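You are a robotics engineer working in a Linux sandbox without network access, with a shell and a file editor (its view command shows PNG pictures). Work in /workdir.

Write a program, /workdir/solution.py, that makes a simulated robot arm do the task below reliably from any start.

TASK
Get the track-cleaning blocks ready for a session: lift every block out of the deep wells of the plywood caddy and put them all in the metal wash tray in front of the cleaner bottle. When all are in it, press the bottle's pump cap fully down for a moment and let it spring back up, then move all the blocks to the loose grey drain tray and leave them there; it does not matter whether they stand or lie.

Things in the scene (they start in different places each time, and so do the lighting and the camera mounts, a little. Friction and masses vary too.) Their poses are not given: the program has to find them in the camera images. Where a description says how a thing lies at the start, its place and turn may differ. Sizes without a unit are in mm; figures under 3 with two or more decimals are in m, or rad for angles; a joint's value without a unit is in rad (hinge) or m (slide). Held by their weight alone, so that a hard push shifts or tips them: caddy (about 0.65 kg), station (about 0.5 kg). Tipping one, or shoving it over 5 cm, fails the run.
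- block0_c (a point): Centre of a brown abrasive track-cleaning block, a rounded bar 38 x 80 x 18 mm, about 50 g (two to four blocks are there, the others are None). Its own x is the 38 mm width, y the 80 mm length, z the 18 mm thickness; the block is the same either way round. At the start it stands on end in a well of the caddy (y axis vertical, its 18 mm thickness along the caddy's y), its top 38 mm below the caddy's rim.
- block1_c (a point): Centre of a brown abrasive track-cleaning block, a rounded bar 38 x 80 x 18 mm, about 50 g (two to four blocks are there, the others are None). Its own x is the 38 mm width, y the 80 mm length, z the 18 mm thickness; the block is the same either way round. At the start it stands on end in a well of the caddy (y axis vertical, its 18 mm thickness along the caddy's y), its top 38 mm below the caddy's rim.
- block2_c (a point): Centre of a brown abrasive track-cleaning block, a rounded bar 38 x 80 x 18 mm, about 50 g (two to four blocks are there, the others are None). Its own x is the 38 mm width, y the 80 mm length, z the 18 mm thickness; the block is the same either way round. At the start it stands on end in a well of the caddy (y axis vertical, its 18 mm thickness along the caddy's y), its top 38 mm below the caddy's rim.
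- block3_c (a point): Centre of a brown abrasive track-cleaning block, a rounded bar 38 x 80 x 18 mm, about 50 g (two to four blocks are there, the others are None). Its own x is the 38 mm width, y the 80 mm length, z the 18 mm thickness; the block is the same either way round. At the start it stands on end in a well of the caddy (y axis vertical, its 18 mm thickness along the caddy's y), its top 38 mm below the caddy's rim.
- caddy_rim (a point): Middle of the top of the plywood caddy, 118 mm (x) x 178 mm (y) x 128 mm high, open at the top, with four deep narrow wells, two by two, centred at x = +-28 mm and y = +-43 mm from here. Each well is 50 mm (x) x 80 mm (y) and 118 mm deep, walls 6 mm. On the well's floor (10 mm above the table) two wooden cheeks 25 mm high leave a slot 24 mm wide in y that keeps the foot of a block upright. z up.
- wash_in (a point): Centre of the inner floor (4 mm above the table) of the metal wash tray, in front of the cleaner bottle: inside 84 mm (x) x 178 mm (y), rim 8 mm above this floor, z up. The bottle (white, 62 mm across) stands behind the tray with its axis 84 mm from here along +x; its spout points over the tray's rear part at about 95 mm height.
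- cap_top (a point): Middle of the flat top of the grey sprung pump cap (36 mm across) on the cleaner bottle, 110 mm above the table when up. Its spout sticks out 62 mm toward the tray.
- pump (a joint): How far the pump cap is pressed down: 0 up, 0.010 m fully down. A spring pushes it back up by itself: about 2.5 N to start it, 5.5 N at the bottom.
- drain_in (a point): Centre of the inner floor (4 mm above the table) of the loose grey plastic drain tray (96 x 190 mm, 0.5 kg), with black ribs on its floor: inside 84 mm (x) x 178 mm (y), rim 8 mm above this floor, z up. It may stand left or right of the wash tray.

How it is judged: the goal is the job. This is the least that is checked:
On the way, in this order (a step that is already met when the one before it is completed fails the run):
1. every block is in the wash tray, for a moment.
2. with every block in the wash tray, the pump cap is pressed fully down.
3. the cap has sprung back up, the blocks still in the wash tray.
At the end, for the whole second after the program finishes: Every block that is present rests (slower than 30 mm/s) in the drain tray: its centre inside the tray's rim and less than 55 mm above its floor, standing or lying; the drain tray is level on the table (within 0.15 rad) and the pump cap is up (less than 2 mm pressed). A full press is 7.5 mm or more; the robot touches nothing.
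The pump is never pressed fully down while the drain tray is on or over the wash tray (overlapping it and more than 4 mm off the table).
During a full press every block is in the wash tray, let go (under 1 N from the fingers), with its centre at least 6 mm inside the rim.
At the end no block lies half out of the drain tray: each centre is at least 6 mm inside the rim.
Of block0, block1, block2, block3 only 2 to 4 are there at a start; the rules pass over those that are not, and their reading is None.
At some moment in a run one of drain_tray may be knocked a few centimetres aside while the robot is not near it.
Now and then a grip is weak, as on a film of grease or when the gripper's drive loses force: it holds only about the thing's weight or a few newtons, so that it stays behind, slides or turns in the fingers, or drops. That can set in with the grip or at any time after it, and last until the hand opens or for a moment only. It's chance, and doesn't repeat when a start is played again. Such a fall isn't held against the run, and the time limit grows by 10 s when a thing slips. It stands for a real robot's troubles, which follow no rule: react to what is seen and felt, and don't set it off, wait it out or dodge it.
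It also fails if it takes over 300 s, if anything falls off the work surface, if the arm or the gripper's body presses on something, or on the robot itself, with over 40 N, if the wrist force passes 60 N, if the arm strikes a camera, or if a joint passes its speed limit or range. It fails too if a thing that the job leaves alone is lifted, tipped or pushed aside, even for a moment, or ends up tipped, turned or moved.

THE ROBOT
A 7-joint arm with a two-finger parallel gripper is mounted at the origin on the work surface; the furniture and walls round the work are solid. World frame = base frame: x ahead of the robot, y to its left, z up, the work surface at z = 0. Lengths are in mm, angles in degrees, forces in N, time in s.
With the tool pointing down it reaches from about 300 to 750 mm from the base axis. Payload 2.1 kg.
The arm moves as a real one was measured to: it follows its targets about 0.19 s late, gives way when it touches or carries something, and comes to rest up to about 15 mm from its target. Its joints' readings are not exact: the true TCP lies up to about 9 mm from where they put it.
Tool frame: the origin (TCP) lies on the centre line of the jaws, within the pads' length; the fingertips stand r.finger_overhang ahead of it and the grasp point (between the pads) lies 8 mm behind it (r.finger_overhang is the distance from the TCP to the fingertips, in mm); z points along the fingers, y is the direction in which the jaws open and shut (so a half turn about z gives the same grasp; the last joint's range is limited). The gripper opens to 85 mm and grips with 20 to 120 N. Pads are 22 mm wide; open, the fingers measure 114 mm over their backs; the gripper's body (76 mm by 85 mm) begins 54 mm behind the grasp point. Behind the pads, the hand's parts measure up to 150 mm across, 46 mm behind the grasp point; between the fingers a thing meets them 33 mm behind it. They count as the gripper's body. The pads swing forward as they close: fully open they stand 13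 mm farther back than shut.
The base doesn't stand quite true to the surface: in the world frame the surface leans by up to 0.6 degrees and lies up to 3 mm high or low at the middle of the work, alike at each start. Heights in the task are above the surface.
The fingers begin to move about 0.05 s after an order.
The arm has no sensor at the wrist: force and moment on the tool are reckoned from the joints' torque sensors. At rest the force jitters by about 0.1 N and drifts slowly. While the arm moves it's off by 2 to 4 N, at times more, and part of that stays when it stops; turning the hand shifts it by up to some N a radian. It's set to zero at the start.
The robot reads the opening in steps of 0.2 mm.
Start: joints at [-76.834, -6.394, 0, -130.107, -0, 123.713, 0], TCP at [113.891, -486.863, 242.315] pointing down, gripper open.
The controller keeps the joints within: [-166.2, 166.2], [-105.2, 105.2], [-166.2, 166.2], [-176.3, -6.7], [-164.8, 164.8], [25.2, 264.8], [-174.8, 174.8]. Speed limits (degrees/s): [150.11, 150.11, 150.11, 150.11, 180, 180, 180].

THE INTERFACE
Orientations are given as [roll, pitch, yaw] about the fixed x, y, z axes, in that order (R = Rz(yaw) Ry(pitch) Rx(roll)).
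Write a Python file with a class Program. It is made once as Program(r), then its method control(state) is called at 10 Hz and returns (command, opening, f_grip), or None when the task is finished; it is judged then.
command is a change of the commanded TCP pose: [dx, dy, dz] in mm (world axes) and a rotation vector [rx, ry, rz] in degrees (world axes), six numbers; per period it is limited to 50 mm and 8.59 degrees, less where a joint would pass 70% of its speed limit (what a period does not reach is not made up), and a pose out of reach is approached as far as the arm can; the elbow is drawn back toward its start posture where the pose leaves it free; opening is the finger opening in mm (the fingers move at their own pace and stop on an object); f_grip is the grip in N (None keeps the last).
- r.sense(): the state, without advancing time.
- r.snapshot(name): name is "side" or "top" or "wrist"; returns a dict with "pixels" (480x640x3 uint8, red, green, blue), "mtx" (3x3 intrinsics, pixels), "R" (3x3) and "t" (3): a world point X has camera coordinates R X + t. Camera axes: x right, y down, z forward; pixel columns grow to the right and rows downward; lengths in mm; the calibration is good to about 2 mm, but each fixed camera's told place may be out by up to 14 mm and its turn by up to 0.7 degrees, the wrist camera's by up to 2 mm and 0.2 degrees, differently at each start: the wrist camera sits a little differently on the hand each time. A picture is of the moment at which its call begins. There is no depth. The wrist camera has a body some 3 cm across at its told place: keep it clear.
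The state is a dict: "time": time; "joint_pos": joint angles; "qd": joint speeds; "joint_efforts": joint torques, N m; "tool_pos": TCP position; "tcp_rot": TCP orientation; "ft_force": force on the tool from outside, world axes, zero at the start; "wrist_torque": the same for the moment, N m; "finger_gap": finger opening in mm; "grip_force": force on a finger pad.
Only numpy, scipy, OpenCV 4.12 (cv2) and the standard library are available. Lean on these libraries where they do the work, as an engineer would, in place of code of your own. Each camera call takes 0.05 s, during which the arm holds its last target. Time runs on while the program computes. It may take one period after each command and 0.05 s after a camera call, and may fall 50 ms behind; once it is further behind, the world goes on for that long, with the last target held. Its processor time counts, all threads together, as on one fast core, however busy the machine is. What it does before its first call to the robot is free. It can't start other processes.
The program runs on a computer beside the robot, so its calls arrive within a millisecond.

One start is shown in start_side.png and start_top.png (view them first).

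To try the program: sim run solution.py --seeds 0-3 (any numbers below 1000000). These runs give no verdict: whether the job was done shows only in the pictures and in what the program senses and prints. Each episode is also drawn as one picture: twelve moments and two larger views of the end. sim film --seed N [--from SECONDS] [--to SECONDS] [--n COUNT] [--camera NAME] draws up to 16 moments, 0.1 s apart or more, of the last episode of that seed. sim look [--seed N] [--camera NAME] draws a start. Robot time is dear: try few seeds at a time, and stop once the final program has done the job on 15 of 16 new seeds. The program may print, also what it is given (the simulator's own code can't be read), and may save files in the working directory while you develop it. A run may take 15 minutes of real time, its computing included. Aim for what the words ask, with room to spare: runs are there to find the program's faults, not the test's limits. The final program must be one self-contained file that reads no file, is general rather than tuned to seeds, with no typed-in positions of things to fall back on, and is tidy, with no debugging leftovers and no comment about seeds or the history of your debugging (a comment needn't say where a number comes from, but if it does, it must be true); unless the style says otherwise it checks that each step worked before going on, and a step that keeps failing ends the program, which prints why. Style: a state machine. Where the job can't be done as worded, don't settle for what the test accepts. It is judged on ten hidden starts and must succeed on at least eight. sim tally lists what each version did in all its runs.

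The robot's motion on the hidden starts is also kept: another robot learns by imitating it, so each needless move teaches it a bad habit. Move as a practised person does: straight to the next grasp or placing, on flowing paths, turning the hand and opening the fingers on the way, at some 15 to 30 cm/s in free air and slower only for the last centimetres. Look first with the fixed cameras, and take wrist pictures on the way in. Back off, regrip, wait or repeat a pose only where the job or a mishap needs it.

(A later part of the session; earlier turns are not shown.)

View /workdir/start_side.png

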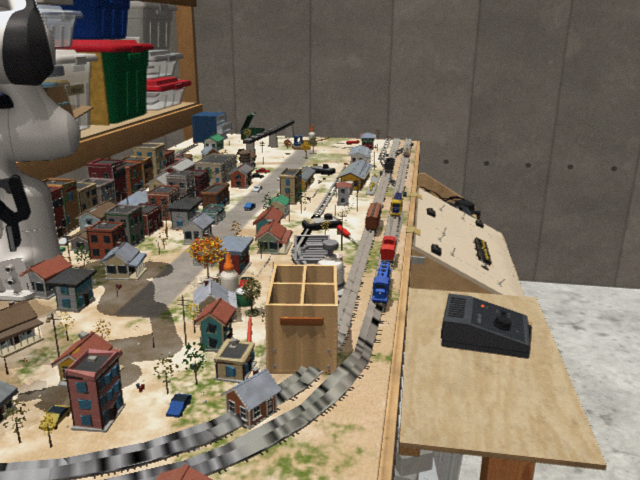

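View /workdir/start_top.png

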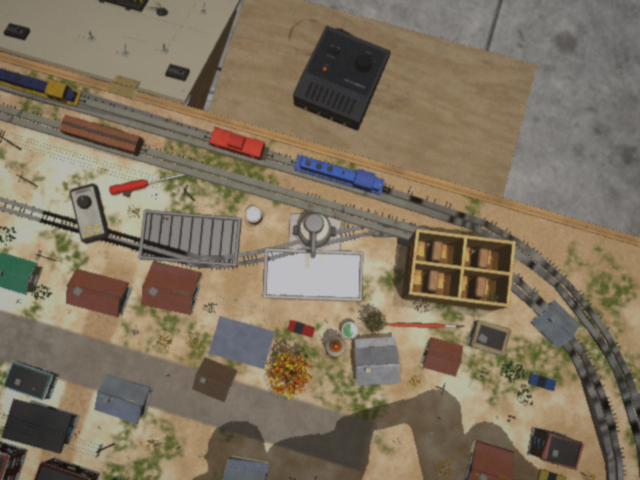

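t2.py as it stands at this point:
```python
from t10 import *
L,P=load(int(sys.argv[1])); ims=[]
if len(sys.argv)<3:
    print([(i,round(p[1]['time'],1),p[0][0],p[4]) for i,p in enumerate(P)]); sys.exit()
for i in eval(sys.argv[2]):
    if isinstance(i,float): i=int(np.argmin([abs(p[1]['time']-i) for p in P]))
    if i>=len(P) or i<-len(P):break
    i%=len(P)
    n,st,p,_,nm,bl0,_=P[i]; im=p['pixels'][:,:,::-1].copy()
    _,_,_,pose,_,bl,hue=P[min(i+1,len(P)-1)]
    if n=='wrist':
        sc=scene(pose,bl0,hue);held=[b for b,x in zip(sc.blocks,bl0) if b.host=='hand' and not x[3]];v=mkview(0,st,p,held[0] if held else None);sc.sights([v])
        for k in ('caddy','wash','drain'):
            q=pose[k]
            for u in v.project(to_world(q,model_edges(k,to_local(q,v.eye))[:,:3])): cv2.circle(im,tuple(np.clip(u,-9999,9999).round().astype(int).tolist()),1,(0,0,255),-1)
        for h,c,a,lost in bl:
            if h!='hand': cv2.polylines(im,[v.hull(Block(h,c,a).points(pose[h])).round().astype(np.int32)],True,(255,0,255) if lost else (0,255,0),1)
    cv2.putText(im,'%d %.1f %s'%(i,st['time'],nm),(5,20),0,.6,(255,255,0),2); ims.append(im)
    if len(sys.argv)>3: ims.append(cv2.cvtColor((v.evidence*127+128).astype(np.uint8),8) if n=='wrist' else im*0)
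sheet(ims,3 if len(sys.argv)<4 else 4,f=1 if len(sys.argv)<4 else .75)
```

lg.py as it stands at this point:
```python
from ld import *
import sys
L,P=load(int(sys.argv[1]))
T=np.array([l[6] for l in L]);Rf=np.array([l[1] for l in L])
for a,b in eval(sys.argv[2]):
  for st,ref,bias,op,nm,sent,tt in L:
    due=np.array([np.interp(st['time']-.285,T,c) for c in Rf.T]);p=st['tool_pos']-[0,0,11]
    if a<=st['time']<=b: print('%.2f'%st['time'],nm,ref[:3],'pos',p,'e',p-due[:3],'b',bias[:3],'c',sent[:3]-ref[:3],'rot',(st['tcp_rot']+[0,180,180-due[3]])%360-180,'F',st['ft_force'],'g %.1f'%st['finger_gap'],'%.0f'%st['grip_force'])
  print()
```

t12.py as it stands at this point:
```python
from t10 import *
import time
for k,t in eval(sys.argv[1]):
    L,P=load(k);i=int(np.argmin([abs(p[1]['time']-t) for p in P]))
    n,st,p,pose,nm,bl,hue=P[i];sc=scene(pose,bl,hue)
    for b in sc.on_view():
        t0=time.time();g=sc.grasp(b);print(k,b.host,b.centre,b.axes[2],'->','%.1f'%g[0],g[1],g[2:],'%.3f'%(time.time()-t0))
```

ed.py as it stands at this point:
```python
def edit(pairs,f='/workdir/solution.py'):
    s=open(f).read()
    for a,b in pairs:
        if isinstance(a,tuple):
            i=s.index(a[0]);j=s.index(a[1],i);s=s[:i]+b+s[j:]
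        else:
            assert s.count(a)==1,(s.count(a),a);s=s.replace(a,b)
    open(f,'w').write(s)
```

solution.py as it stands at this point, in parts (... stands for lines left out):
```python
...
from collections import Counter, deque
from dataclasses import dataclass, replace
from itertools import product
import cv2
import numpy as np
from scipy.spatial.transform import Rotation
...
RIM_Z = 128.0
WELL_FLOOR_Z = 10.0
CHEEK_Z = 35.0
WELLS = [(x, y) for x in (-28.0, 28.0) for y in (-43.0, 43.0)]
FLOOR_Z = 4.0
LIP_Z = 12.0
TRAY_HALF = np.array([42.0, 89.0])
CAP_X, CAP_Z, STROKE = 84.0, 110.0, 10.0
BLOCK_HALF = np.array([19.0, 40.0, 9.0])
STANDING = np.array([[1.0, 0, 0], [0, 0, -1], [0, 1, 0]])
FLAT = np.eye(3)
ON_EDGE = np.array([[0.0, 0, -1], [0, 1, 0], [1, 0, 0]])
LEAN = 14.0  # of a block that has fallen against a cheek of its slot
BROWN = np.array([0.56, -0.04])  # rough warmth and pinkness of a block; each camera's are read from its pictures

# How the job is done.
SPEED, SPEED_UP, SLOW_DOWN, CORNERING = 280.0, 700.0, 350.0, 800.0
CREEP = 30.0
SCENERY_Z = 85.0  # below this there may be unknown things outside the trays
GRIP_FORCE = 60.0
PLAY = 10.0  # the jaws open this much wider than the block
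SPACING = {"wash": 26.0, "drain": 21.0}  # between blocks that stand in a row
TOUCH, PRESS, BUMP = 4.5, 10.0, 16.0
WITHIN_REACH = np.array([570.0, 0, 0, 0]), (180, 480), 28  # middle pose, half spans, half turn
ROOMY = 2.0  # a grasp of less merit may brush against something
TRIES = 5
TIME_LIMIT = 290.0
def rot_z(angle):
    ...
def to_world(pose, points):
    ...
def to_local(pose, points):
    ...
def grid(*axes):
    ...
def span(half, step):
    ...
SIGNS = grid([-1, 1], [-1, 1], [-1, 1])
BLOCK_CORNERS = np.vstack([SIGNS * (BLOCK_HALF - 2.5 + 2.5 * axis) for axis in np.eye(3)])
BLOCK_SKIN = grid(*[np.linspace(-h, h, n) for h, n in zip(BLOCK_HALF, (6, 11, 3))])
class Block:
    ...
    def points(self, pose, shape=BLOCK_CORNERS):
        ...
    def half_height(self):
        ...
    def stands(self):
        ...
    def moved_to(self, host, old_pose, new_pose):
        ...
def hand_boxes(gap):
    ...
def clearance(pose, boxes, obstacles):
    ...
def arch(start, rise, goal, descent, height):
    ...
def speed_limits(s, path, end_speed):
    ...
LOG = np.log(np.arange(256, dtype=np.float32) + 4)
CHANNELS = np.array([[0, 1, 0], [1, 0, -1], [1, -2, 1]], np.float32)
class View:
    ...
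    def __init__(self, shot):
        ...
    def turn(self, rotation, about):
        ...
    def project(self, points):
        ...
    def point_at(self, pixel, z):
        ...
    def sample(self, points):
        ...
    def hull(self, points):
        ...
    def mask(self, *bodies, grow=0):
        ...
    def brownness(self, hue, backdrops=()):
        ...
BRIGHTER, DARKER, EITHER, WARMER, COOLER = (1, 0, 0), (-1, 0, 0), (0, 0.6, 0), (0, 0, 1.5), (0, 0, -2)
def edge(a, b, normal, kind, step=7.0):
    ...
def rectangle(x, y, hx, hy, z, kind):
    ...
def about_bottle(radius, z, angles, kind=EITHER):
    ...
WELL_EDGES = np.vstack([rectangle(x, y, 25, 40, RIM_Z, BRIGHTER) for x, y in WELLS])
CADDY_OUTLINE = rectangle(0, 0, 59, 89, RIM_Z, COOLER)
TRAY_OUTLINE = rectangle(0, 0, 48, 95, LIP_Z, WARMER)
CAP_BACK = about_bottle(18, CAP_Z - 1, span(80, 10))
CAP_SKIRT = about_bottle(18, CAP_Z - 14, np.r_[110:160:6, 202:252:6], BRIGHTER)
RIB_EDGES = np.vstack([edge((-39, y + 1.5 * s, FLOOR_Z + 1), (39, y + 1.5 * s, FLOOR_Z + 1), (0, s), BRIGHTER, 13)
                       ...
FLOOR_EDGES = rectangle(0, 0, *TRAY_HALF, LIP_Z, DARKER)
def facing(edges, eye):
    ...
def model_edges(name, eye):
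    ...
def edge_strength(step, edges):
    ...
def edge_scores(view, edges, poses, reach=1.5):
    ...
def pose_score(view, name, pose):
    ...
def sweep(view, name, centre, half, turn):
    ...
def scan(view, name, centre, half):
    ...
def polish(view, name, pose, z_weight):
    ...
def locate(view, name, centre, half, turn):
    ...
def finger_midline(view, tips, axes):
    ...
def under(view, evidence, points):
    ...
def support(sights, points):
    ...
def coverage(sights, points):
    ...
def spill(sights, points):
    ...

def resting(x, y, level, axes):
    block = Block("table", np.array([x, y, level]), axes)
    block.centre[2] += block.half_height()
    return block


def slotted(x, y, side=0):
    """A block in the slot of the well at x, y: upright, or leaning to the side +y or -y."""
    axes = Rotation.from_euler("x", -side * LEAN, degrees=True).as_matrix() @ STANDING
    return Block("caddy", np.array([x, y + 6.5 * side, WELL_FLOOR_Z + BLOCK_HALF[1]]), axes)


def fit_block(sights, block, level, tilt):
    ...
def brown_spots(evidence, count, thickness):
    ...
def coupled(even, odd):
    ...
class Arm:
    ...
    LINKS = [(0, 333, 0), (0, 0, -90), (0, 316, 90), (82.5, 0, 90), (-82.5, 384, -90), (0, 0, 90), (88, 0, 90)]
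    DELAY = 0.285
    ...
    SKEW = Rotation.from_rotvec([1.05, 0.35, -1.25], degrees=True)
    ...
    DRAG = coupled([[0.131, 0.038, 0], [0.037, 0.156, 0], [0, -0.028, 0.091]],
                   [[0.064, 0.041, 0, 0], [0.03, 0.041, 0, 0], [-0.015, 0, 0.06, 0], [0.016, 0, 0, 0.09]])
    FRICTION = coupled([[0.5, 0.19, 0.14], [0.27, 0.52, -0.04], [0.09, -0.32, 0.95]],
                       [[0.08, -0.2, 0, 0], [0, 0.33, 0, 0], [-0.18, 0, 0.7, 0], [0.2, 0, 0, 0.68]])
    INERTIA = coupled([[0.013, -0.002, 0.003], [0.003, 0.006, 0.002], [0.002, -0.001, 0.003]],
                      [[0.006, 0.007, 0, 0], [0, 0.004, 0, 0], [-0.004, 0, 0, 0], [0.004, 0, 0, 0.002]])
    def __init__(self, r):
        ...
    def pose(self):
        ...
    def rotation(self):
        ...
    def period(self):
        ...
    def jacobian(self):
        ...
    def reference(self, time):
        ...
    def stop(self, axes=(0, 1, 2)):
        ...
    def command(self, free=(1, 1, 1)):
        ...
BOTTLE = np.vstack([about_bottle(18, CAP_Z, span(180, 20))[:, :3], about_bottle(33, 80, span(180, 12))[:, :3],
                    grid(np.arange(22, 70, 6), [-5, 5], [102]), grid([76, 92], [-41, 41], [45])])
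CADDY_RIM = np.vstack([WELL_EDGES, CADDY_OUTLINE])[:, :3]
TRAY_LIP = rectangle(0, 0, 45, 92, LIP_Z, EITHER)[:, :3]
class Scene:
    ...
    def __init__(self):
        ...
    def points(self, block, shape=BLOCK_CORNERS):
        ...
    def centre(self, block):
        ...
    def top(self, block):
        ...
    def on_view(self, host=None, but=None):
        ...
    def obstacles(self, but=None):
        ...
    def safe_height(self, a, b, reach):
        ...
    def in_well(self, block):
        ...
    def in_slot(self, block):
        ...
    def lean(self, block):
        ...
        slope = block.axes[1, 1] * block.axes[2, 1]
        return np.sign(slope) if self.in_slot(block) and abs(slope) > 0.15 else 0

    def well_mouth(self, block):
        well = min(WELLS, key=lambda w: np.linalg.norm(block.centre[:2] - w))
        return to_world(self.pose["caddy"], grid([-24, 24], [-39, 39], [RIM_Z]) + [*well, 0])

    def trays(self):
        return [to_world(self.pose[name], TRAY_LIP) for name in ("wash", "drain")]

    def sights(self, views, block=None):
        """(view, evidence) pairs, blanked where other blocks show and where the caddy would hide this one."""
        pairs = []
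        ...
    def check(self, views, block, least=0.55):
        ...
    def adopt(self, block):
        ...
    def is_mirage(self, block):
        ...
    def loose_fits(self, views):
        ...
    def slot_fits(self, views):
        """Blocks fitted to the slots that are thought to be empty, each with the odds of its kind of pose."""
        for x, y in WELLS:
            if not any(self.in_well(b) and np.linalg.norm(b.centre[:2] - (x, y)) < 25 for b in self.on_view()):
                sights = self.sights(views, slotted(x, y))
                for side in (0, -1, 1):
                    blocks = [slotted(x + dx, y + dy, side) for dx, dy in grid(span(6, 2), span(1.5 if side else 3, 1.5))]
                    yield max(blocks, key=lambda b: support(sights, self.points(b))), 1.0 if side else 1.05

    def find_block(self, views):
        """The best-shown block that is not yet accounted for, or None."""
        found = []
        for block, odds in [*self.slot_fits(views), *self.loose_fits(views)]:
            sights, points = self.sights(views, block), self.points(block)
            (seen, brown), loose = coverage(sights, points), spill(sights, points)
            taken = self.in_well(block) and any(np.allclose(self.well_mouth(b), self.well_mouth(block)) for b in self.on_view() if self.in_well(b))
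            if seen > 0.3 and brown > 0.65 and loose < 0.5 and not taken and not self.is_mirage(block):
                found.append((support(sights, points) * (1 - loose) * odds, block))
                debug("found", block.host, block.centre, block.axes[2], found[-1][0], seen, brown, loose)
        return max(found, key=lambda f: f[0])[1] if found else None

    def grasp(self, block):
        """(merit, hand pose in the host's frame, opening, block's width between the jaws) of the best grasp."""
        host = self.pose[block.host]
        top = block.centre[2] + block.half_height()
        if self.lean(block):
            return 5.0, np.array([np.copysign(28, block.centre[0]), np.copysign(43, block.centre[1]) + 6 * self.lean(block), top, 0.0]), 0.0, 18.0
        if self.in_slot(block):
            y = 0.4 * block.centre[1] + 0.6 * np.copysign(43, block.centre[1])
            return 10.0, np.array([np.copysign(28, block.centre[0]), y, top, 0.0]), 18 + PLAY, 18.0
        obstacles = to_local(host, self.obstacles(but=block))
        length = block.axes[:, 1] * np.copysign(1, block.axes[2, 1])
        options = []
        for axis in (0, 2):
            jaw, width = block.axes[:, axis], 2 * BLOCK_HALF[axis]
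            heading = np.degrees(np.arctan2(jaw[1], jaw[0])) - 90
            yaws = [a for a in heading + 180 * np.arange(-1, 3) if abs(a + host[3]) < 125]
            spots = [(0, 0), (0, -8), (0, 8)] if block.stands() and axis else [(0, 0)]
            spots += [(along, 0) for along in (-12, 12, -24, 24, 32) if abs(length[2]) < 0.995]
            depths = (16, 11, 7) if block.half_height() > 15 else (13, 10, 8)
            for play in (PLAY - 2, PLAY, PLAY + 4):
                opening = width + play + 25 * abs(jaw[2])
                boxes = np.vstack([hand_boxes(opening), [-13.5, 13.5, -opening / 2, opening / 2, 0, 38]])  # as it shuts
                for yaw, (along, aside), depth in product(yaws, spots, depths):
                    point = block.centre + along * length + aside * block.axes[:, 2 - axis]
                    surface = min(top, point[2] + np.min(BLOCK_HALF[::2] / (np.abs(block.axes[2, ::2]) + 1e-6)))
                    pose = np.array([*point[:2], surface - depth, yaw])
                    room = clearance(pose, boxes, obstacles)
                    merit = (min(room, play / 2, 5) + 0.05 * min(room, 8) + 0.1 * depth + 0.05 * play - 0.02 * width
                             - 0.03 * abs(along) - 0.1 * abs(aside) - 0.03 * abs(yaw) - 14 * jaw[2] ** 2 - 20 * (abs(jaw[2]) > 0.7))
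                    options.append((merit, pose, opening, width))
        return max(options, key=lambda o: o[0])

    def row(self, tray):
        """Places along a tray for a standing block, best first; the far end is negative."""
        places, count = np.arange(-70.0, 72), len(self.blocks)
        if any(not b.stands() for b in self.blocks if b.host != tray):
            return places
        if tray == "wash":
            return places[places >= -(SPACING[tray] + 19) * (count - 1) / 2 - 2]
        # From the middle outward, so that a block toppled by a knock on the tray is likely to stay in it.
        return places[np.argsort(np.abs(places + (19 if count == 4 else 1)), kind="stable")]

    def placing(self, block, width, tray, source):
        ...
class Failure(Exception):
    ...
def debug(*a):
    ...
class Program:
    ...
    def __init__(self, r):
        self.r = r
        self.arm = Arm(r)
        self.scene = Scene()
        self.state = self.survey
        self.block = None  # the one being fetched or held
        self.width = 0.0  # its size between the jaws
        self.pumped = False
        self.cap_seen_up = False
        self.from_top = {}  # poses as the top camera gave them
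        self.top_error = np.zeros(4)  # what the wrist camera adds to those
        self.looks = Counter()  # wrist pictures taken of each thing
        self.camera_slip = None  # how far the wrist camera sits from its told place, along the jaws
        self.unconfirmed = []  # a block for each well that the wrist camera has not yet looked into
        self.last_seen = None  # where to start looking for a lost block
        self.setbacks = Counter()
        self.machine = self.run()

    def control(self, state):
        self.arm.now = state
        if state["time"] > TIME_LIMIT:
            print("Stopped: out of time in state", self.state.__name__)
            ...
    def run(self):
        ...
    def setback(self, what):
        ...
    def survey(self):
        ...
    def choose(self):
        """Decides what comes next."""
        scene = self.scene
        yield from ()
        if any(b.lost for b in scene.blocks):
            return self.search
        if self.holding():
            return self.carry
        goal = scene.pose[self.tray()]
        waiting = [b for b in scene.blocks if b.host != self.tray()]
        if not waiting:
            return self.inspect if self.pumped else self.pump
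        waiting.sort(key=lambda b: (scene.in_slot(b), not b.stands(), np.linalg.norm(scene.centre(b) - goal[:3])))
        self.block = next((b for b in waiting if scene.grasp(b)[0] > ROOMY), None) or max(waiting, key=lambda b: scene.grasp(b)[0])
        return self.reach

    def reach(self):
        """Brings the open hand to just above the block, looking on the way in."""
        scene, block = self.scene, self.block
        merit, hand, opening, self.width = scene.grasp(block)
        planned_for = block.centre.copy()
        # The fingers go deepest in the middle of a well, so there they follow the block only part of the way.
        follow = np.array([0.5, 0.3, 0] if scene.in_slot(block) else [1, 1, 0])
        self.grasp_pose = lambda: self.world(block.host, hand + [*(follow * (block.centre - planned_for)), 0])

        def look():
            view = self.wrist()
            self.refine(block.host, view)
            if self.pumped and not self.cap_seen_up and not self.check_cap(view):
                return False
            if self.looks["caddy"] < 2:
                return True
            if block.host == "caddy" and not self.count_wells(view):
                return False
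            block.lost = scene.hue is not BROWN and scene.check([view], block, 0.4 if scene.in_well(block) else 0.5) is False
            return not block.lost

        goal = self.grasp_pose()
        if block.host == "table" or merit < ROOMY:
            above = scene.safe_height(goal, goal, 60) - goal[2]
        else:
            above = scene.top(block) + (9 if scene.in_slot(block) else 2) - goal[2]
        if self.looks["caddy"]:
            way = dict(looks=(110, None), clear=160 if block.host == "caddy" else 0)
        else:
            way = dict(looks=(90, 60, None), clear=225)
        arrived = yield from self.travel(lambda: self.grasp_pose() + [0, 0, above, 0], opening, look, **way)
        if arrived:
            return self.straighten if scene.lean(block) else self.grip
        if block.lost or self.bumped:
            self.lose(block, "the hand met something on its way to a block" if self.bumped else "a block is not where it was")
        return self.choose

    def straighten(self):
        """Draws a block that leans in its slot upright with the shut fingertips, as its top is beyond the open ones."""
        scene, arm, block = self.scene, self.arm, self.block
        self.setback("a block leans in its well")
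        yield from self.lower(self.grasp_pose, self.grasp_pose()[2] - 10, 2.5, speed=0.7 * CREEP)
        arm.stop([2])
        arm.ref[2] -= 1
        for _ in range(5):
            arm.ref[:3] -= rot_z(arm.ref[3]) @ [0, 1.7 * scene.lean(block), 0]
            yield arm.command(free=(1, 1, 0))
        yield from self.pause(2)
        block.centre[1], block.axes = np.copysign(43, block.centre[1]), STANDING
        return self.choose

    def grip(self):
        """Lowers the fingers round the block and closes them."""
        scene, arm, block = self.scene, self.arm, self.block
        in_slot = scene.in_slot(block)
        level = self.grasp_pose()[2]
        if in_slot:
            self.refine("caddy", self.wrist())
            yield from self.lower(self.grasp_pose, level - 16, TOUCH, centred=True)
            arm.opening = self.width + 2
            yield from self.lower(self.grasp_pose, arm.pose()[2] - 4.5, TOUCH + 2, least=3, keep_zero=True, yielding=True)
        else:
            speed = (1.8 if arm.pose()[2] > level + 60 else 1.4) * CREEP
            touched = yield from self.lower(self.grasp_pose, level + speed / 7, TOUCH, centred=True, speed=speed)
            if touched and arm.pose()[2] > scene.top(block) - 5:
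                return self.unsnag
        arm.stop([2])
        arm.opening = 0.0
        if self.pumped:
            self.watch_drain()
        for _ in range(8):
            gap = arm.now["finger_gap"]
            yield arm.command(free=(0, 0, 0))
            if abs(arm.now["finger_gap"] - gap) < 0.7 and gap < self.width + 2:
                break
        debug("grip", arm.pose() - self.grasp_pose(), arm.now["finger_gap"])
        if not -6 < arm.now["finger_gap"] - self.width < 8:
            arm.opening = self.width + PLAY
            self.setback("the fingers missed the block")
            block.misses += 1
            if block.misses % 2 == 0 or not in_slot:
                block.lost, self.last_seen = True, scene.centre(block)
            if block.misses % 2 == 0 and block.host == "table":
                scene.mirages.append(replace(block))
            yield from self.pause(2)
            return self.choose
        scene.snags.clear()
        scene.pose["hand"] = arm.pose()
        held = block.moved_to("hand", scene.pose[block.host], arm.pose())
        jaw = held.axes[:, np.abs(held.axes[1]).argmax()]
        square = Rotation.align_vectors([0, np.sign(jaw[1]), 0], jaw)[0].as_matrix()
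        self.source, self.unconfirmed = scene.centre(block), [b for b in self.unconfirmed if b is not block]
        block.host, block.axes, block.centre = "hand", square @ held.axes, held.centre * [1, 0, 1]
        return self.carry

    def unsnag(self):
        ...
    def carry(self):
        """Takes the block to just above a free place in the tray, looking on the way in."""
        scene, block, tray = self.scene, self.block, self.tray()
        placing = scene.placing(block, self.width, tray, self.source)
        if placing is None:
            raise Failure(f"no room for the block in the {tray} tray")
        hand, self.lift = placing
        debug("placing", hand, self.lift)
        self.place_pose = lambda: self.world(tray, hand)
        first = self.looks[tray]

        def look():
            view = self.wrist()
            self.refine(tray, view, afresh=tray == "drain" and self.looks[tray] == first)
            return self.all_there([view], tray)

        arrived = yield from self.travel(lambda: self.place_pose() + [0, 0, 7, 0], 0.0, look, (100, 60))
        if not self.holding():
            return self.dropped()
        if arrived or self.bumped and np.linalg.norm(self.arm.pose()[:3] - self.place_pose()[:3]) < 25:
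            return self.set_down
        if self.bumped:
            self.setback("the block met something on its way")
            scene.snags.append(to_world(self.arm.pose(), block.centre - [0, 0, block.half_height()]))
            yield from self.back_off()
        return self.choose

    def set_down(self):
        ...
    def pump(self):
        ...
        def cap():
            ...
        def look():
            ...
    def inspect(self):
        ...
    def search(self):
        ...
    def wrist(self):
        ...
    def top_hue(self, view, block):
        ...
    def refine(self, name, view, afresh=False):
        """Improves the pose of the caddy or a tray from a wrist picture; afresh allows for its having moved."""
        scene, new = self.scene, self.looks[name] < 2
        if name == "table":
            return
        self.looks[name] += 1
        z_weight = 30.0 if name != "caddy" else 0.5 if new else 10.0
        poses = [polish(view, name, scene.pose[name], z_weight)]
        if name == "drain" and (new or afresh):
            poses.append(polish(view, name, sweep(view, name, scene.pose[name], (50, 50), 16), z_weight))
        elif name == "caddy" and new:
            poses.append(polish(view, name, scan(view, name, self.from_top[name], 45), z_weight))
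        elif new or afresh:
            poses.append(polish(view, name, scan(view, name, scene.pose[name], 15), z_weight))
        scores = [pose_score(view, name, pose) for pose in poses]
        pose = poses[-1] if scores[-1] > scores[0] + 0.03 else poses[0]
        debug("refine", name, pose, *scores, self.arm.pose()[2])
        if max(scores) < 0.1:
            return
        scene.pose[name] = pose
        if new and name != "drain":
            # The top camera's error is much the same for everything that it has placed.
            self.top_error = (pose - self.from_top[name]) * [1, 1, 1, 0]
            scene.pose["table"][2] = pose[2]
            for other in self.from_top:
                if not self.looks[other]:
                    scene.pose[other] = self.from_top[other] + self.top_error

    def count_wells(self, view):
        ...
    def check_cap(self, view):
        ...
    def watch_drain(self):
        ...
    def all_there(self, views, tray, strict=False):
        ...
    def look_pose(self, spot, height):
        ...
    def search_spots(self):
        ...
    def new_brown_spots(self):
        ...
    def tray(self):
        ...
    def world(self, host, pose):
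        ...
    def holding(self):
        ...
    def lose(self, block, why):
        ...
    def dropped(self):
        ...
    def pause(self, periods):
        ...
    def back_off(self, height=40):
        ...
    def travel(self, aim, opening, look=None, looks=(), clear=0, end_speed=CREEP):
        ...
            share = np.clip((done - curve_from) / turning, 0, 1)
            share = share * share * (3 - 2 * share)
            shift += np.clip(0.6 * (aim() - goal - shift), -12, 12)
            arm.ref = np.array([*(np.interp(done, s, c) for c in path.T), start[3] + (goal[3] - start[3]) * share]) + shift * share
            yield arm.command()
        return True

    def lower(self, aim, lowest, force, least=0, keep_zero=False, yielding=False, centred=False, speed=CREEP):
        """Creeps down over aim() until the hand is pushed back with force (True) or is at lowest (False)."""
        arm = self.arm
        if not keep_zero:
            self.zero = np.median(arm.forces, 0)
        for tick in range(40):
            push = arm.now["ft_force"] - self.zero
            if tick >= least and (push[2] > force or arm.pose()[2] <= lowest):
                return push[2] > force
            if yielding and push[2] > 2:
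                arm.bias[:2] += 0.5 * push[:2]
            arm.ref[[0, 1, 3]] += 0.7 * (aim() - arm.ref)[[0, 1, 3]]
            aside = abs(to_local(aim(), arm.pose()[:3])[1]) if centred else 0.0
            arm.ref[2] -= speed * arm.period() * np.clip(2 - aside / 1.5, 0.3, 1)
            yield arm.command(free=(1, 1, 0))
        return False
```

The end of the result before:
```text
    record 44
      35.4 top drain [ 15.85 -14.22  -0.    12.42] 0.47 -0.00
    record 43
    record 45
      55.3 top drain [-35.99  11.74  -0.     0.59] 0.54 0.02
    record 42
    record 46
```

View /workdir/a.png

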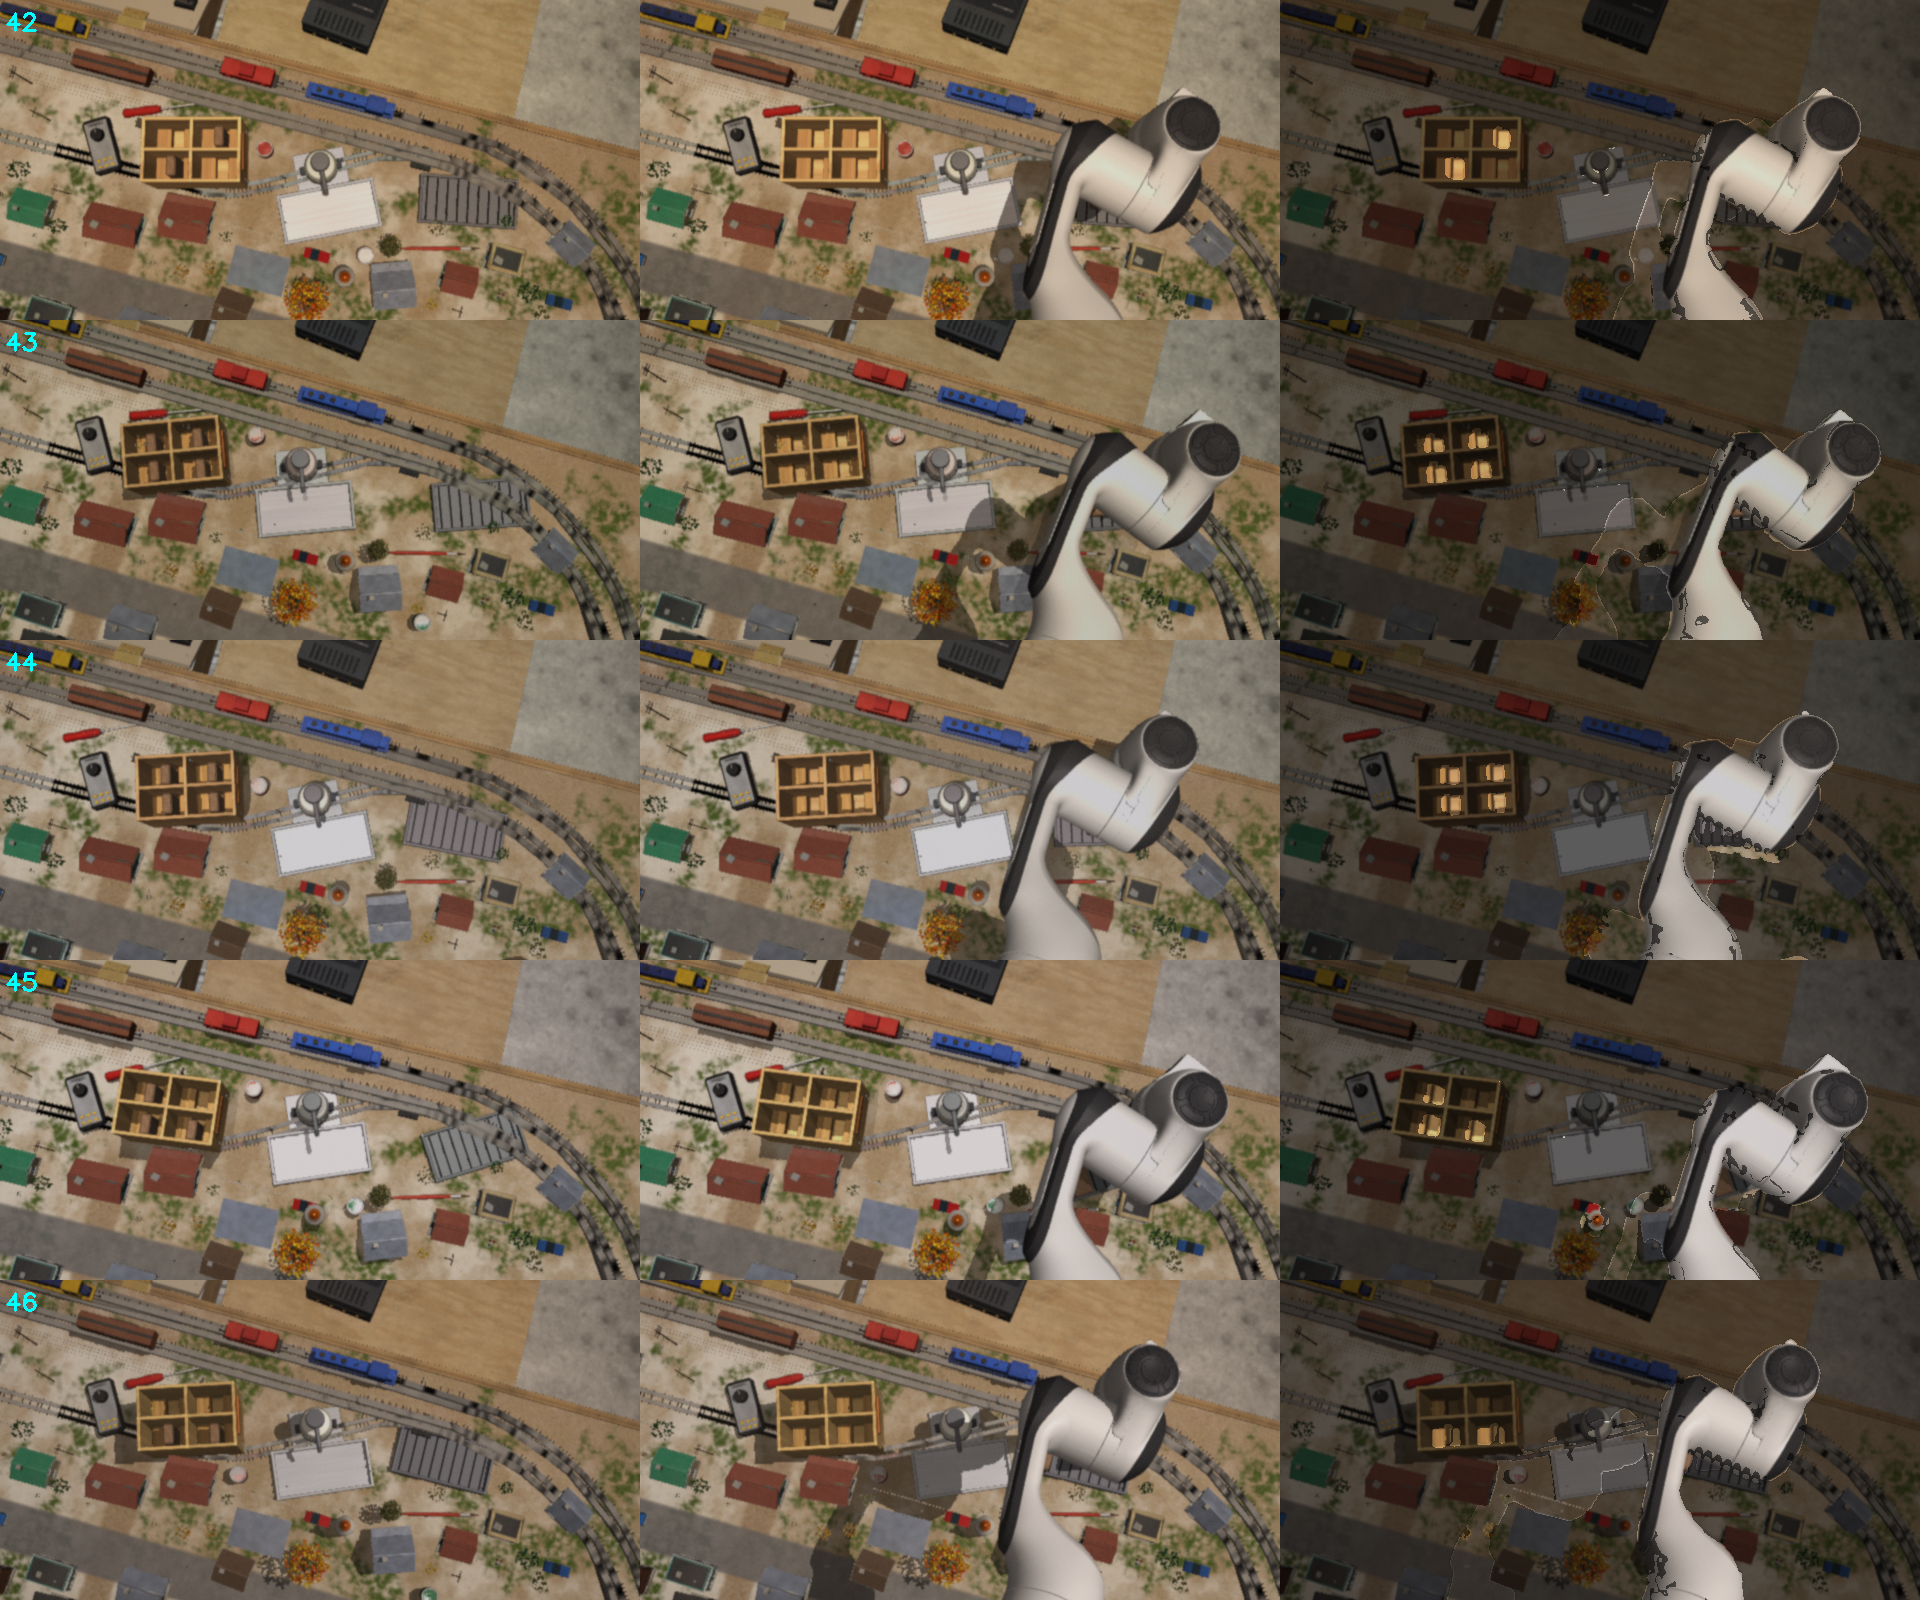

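```bash
cd /workdir && export OMP_NUM_THREADS=1 OPENBLAS_NUM_THREADS=1; python3 t2.py 45 "[16.3,17.2,17.8,19.,22.,23.]"; python3 lg.py 45 "[(18.6,22.2)]" | sed 's/ e \[.*F/ F/'; python3 t12.py "[(45,17.8)]"
```

View /workdir/a.png

```text
18.65 reach [497.  -57.7  95. ] pos [494.6 -54.4 129.4] F [0.1 1.1 0.2] g 52.0 0
18.80 reach [497.4 -57.6  90.5] pos [497.  -56.8 111.7] F [-0.3  1.1  0.4] g 52.0 0
18.90 reach [497.6 -57.5  88.9] pos [497.8 -58.2 103.6] F [-0.3  1.5  0.9] g 52.0 0
19.00 grip [497.7 -57.5  84.7] pos [498.4 -59.2  96.8] F [-0.9  1.   1.2] g 52.0 0
19.10 grip [497.7 -57.5  82.3] pos [498.5 -59.7  91.8] F [-0.5  1.3  0.4] g 52.0 0
19.20 grip [497.7 -57.5  79.9] pos [498.2 -59.8  87.8] F [0.1 1.8 0.8] g 52.0 0
19.30 grip [497.7 -57.5  77.7] pos [498.2 -59.9  84.5] F [-0.6  1.6  1.6] g 52.0 0
19.40 grip [497.7 -57.5  75.4] pos [498.5 -59.7  82.3] F [-0.8  1.   1.9] g 52.0 0
19.50 grip [497.7 -57.5  71.5] pos [498.7 -59.2  80.3] F [-0.3  0.3  0.8] g 52.0 0
19.60 grip [497.7 -57.5  66.1] pos [498.6 -58.7  78.2] F [ 0.3 -0.   0.8] g 52.0 0
19.70 grip [497.7 -57.5  60.7] pos [498.3 -58.3  75.4] F [-0.8  0.5  1.3] g 52.0 0
19.80 grip [497.7 -57.5  55.3] pos [498.1 -58.1  71.3] F [-0.1  1.3  1.4] g 52.0 0
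19.90 grip [497.7 -57.5  49.9] pos [498.2 -58.1  66.3] F [0.5 1.2 1.5] g 52.0 0
20.00 grip [497.7 -57.5  44.5] pos [498.2 -58.   61. ] F [-0.   1.8 -0.2] g 52.0 0
20.10 grip [497.7 -57.5  39.1] pos [498.1 -58.   55.5] F [0.1 1.5 0.5] g 52.0 0
20.20 grip [497.7 -57.5  33.7] pos [498.  -57.8  50.1] F [0.7 1.4 0.3] g 52.0 0
20.30 grip [497.7 -57.5  28.3] pos [497.9 -57.7  44.6] F [-0.5  0.6  1.4] g 52.0 0
20.40 grip [497.7 -57.5  22.9] pos [497.8 -57.5  39.2] F [-0.5  0.7  0.2] g 52.0 0
20.50 grip [497.7 -57.5  17.5] pos [497.5 -57.4  33.8] F [-0.4  0.4  0.3] g 52.0 0
20.60 grip [497.7 -57.5  12.1] pos [497.3 -57.2  28.5] F [-0.5  0.3  1.9] g 52.0 0
20.70 grip [497.7 -57.5   6.7] pos [497.  -57.1  23.3] F [-0.8  2.   0.5] g 52.0 0
20.80 grip [497.7 -57.5   1.3] pos [496.6 -57.   18.1] F [0.3 1.1 0.7] g 52.0 0
20.90 grip [497.7 -57.5  -4.1] pos [496.3 -56.9  13.1] F [0.1 1.1 2. ] g 52.0 0
21.00 grip [497.7 -57.5   8.2] pos [496.8 -56.9   8.2] F [-0.2  0.9  1.4] g 52.0 0
21.10 grip [497.7 -57.5   8.2] pos [497.9 -57.1   3.5] F [-0.2  0.4  1. ] g 46.2 0
21.20 grip [497.7 -57.5   8.2] pos [499.1 -57.3   2.7] F [-0.8  1.9 -0.6] g 36.8 60
21.30 carry [497.7 -57.5  15.2] pos [501.1 -57.5   3.9] F [-0.4  1.4 -0.6] g 36.8 60
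21.40 carry [497.7 -57.5  29.2] pos [501.6 -57.6   4.2] F [-0.7  1.5 -0.6] g 37.1 47
21.50 carry [497.7 -57.5  50.2] pos [501.9 -57.7   7. ] F [-0.1  1.1 -1.7] g 37.7 14
21.60 carry [497.7 -57.5  72.2] pos [500.9 -57.5  16.6] F [-0.   1.  -2.2] g 37.7 13
21.70 carry [497.7 -57.5  90.2] pos [498.8 -57.   33. ] F [-1.2  1.3 -1.6] g 36.6 66
21.80 carry [497.7 -57.5  93.8] pos [496.4 -56.3  53.8] F [-0.   2.1 -0.6] g 36.6 66
21.90 carry [497.9 -57.4  97.4] pos [494.4 -55.7  74.3] F [-1.8  0.9  0.2] g 36.6 66
22.00 carry [498.4 -57.2 101. ] pos [493.1 -55.4  87.8] F [-0.4  1.8  1.1] g 36.6 66
22.10 carry [499.3 -56.8 104.5] pos [493.2 -55.5  93.6] F [-0.6  1.6  0.4] g 36.6 66
22.20 carry [500.6 -56.1 107.8] pos [494.3 -55.8  97.9] F [-0.8  1.1 -0.7] g 36.6 66

45 wash [ -6.71 -48.63  44.  ] [0. 1. 0.] -> 7.3 [ -6.71 -48.63  68.     0.52] (np.float64(32.0), np.float64(18.0)) 0.069
45 table [506.17 -53.9   11.  ] [0. 0. 1.] -> 5.7 [494.73 -57.51   7.    17.5 ] (np.float64(52.0), np.float64(38.0)) 0.177
45 caddy [26. 43. 50.] [0. 1. 0.] -> 10.0 [28. 43. 90.  0.] (28.0, 18.0) 0.000
```

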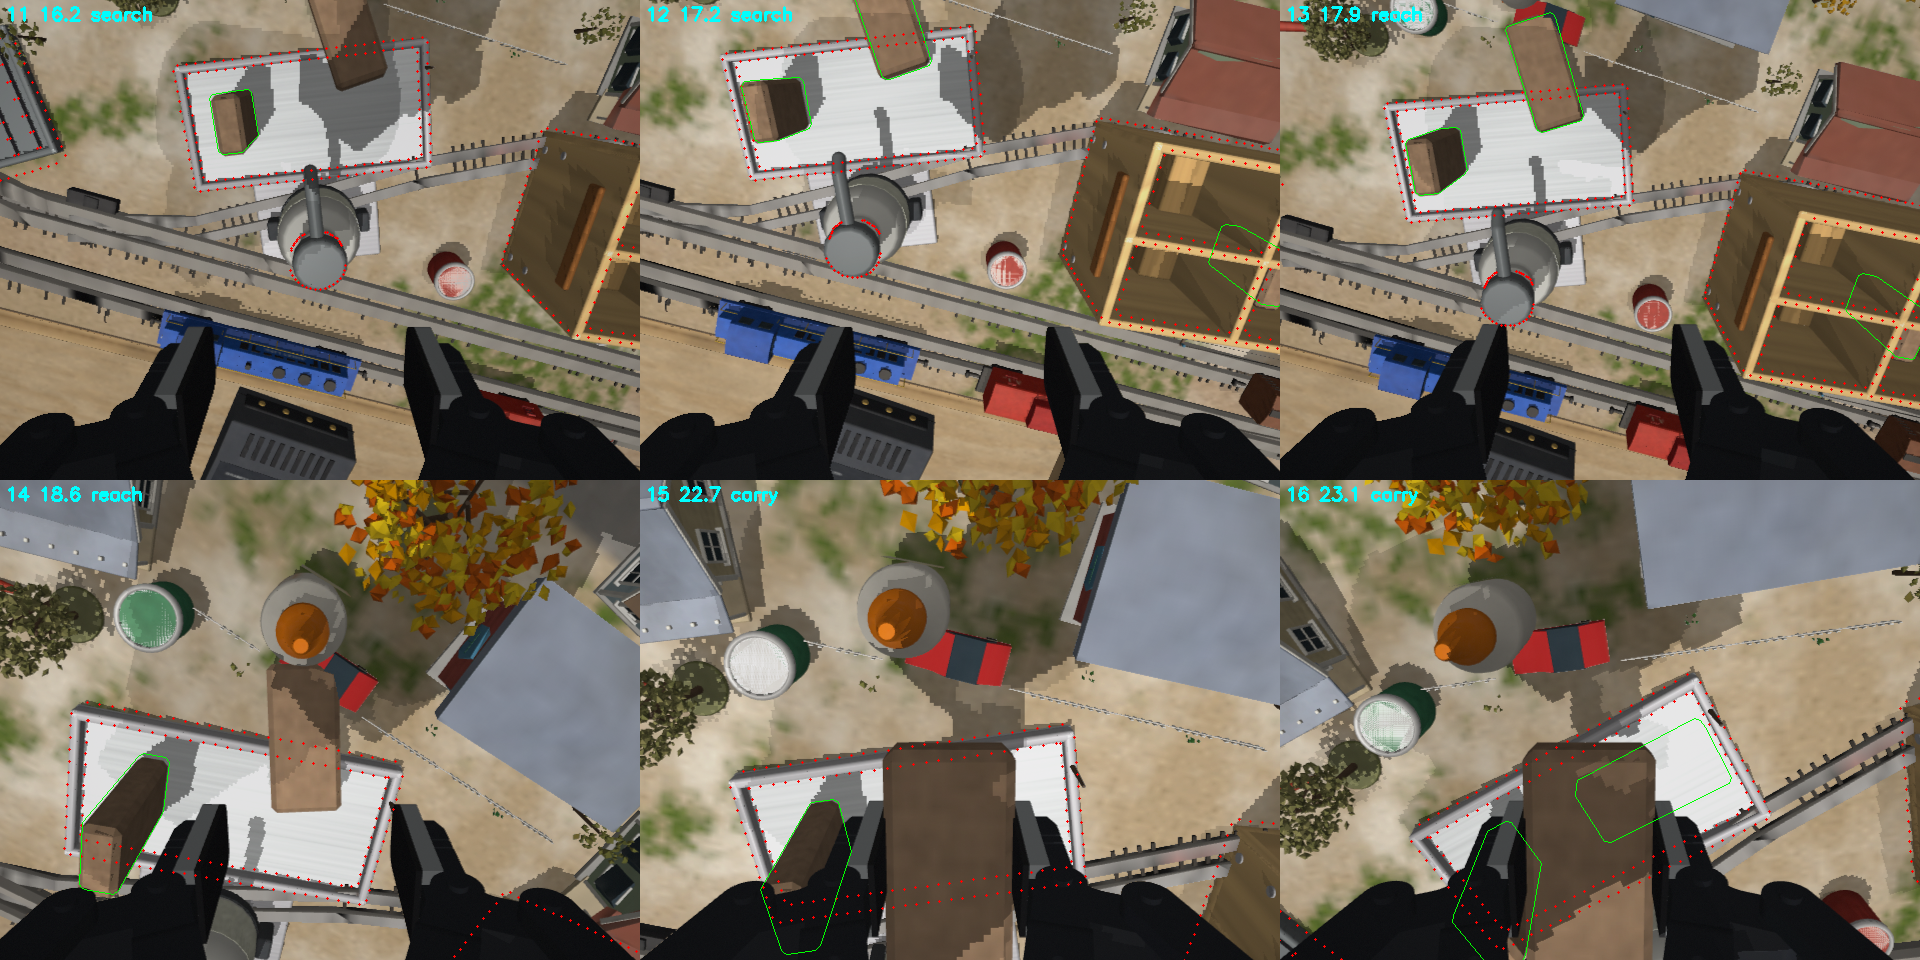

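```bash
cd /workdir && cat > e35.py <<'E'
from ed import edit
import re
edit([
("        yield from ()\n",""),
('"""Decides what comes next."""','"""The state that comes next, from where the blocks are."""'),
("            touched = yield from self.lower(self.grasp_pose, level + speed / 7, TOUCH, centred=True, speed=speed)",
 "            touched = yield from self.lower(self.grasp_pose, level + 4, TOUCH, centred=True, speed=speed, ease=level)"),
("centred=False, speed=CREEP):","centred=False, speed=CREEP, ease=-np.inf):"),
('''        """Creeps down over aim() until the hand is pushed back with force (True) or is at lowest (False)."""''',
 '''        """Creeps down over aim() until the hand is pushed back with force (True) or is at lowest (False).

        The first least periods are spent whatever is felt. A yielding hand gives way sideways once it
        touches; a centred one slows while it is off along its jaws; below ease the creep is halved.
        """'''),
("            arm.ref[2] -= speed * arm.period() *","            arm.ref[2] -= (speed if arm.ref[2] > ease else CREEP / 2) * arm.period() *"),
('''        if name == "drain" and (new or afresh):
''','''        afresh = afresh or name != "caddy" and pose_score(view, name, poses[0]) < 0.12
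        if name == "drain" and (new or afresh):
'''),
("scores[-1] > scores[0] + 0.03 else","scores[-1] > max(scores[0] + 0.03, 0.2) else"),
("        if max(scores) < 0.1:\n","        if pose_score(view, name, pose) < 0.1:\n"),
(("        self.block = None  # the one being","        self.setbacks = Counter()"),'''        self.block = None  # the one being fetched or held
        self.width = 0.0  # its size between the jaws
        self.source = None  # where it was picked up
        self.aim = None  # gives the hand's pose for gripping or placing it, from the latest pictures
        self.lift = 0.0  # how far above its rest it is let go
        self.bumped = False  # the last travel ended against something
        self.zero = np.zeros(3)  # the force reading before the last approach
        self.pumped = False
        self.cap_seen_up = False
        self.from_top = {}  # poses as the top camera gave them
        self.top_error = np.zeros(4)  # what the wrist camera adds to those
        self.hue_from_top = BROWN
        self.looks = Counter()  # wrist pictures taken of each thing
        self.camera_slip = None  # how far the wrist camera sits from its told place, along the jaws
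        self.unconfirmed = []  # a block for each well that the wrist camera has not yet looked into
        self.last_seen = None  # where to start looking for a lost block
'''),
('''            return 5.0, np.array([np.copysign(28, block.centre[0]), np.copysign(43, block.centre[1]) + 6 * self.lean(block), top, 0.0]), 0.0, 18.0
        if self.in_slot(block):
            y = 0.4 * block.centre[1] + 0.6 * np.copysign(43, block.centre[1])
            return 10.0, np.array([np.copysign(28, block.centre[0]), y, top, 0.0]), 18 + PLAY, 18.0
''','''            x, y = well_of(block)
            return 10.0, np.array([x, y + 6 * self.lean(block), top, 0.0]), 0.0, THICKNESS
        if self.in_slot(block):
            x, y = well_of(block)
            return 10.0, np.array([x, 0.4 * block.centre[1] + 0.6 * y, top, 0.0]), THICKNESS + PLAY, THICKNESS
'''),
("BLOCK_HALF = np.array([19.0, 40.0, 9.0])\n","BLOCK_HALF = np.array([19.0, 40.0, 9.0])\nTHICKNESS = 2 * BLOCK_HALF[2]\n"),
("(SPACING[tray] + 19)","(SPACING[tray] + THICKNESS + 1)"),
("def slotted(","def well_of(block):\n    return min(WELLS, key=lambda well: np.linalg.norm(block.centre[:2] - well))\n\n\ndef slotted("),
("        well = min(WELLS, key=lambda w: np.linalg.norm(block.centre[:2] - w))\n",""),
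("[RIM_Z]) + [*well, 0])","[RIM_Z]) + [*well_of(block), 0])"),
("np.copysign(43, block.centre[1]), STANDING","well_of(block)[1], STANDING"),
("    def trays(self):","    def filled_wells(self):\n        return [well_of(b) for b in self.on_view() if self.in_well(b)]\n\n    def trays(self):"),
("if not any(self.in_well(b) and np.linalg.norm(b.centre[:2] - (x, y)) < 25 for b in self.on_view()):","if (x, y) not in self.filled_wells():"),
("any(np.allclose(self.well_mouth(b), self.well_mouth(block)) for b in self.on_view() if self.in_well(b))","well_of(block) in self.filled_wells()"),
])
s=open('solution.py').read()
s=re.sub(r'self\.choose\b(?!\()','self.choose()',s).replace('self.grasp_pose','self.aim').replace('self.place_pose','self.aim')
open('solution.py','w').write(s)
E
python3 e35.py; awk 'length>125{print FILENAME":"FNR": "length": "$0}' solution.py; python3 -m pyflakes solution.py; grep -n "choose" solution.py
```

```text
solution.py:112: 127:     return np.max([boxes[:, 0] - x, x - boxes[:, 1], boxes[:, 2] - y, y - boxes[:, 3], boxes[:, 4] - z], 0).min(initial=np.inf)
solution.py:275: 129:         sides.append(view.sample(np.stack([c * x - s * y + poses[:, :1], s * x + c * y + poses[:, 1:2], z + poses[:, 2:3]], -1)))
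solution.py:475: 133:         return np.array([*(self.now["tool_pos"] - [0, 0, self.r.finger_overhang]), self.rotation().as_euler("xyz", degrees=True)[2]])
solution.py:654: 130:         fits = sorted([(*fit_block(sights, block, level, False), level) for _, level, block in guesses[:14]], key=lambda f: -f[0])
solution.py:711: 132:                              - 0.03 * abs(along) - 0.1 * abs(aside) - 0.03 * abs(yaw) - 14 * jaw[2] ** 2 - 20 * (abs(jaw[2]) > 0.7))
solution.py:739: 139:             placed = to_local(pose, np.vstack([np.empty((0, 3))] + [self.points(b, BLOCK_SKIN) for b in self.on_view(tray) if b.stands()]))
solution.py:760: 135:                 hand = np.array([*(below.centre - rot_z(yaw) @ block.centre)[:2], below.centre[2] + below.half_height() - low[2], yaw])
solution.py:861: 131:         self.block = next((b for b in waiting if scene.grasp(b)[0] > ROOMY), None) or max(waiting, key=lambda b: scene.grasp(b)[0])
solution.py:898: 126:             self.lose(block, "the hand met something on its way to a block" if self.bumped else "a block is not where it was")
solution.py:1138: 132:         """Learns the blocks' hue and corrects the top camera's count of the blocks; False if the one being fetched is not there."""
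solution.py:1189: 130:         for name in sorted(("caddy", "wash", "drain"), key=lambda n: np.linalg.norm(self.scene.pose[n][:2] - self.last_seen[:2])):
solution.py:1283: 131:             arm.ref = np.array([*(np.interp(done, s, c) for c in path.T), start[3] + (goal[3] - start[3]) * share]) + shift * share
847:        return self.choose()
849:    def choose(self):
899:        return self.choose()
913:        return self.choose()
949:            return self.choose()
968:        return self.choose()
995:        return self.choose()
1014:        return self.choose()
1032:            return self.choose()
1042:        return self.choose()
1051:        return None if self.all_there([view], "drain", strict=True) else self.choose()
1078:                return self.choose()
1226:        return self.choose()
```

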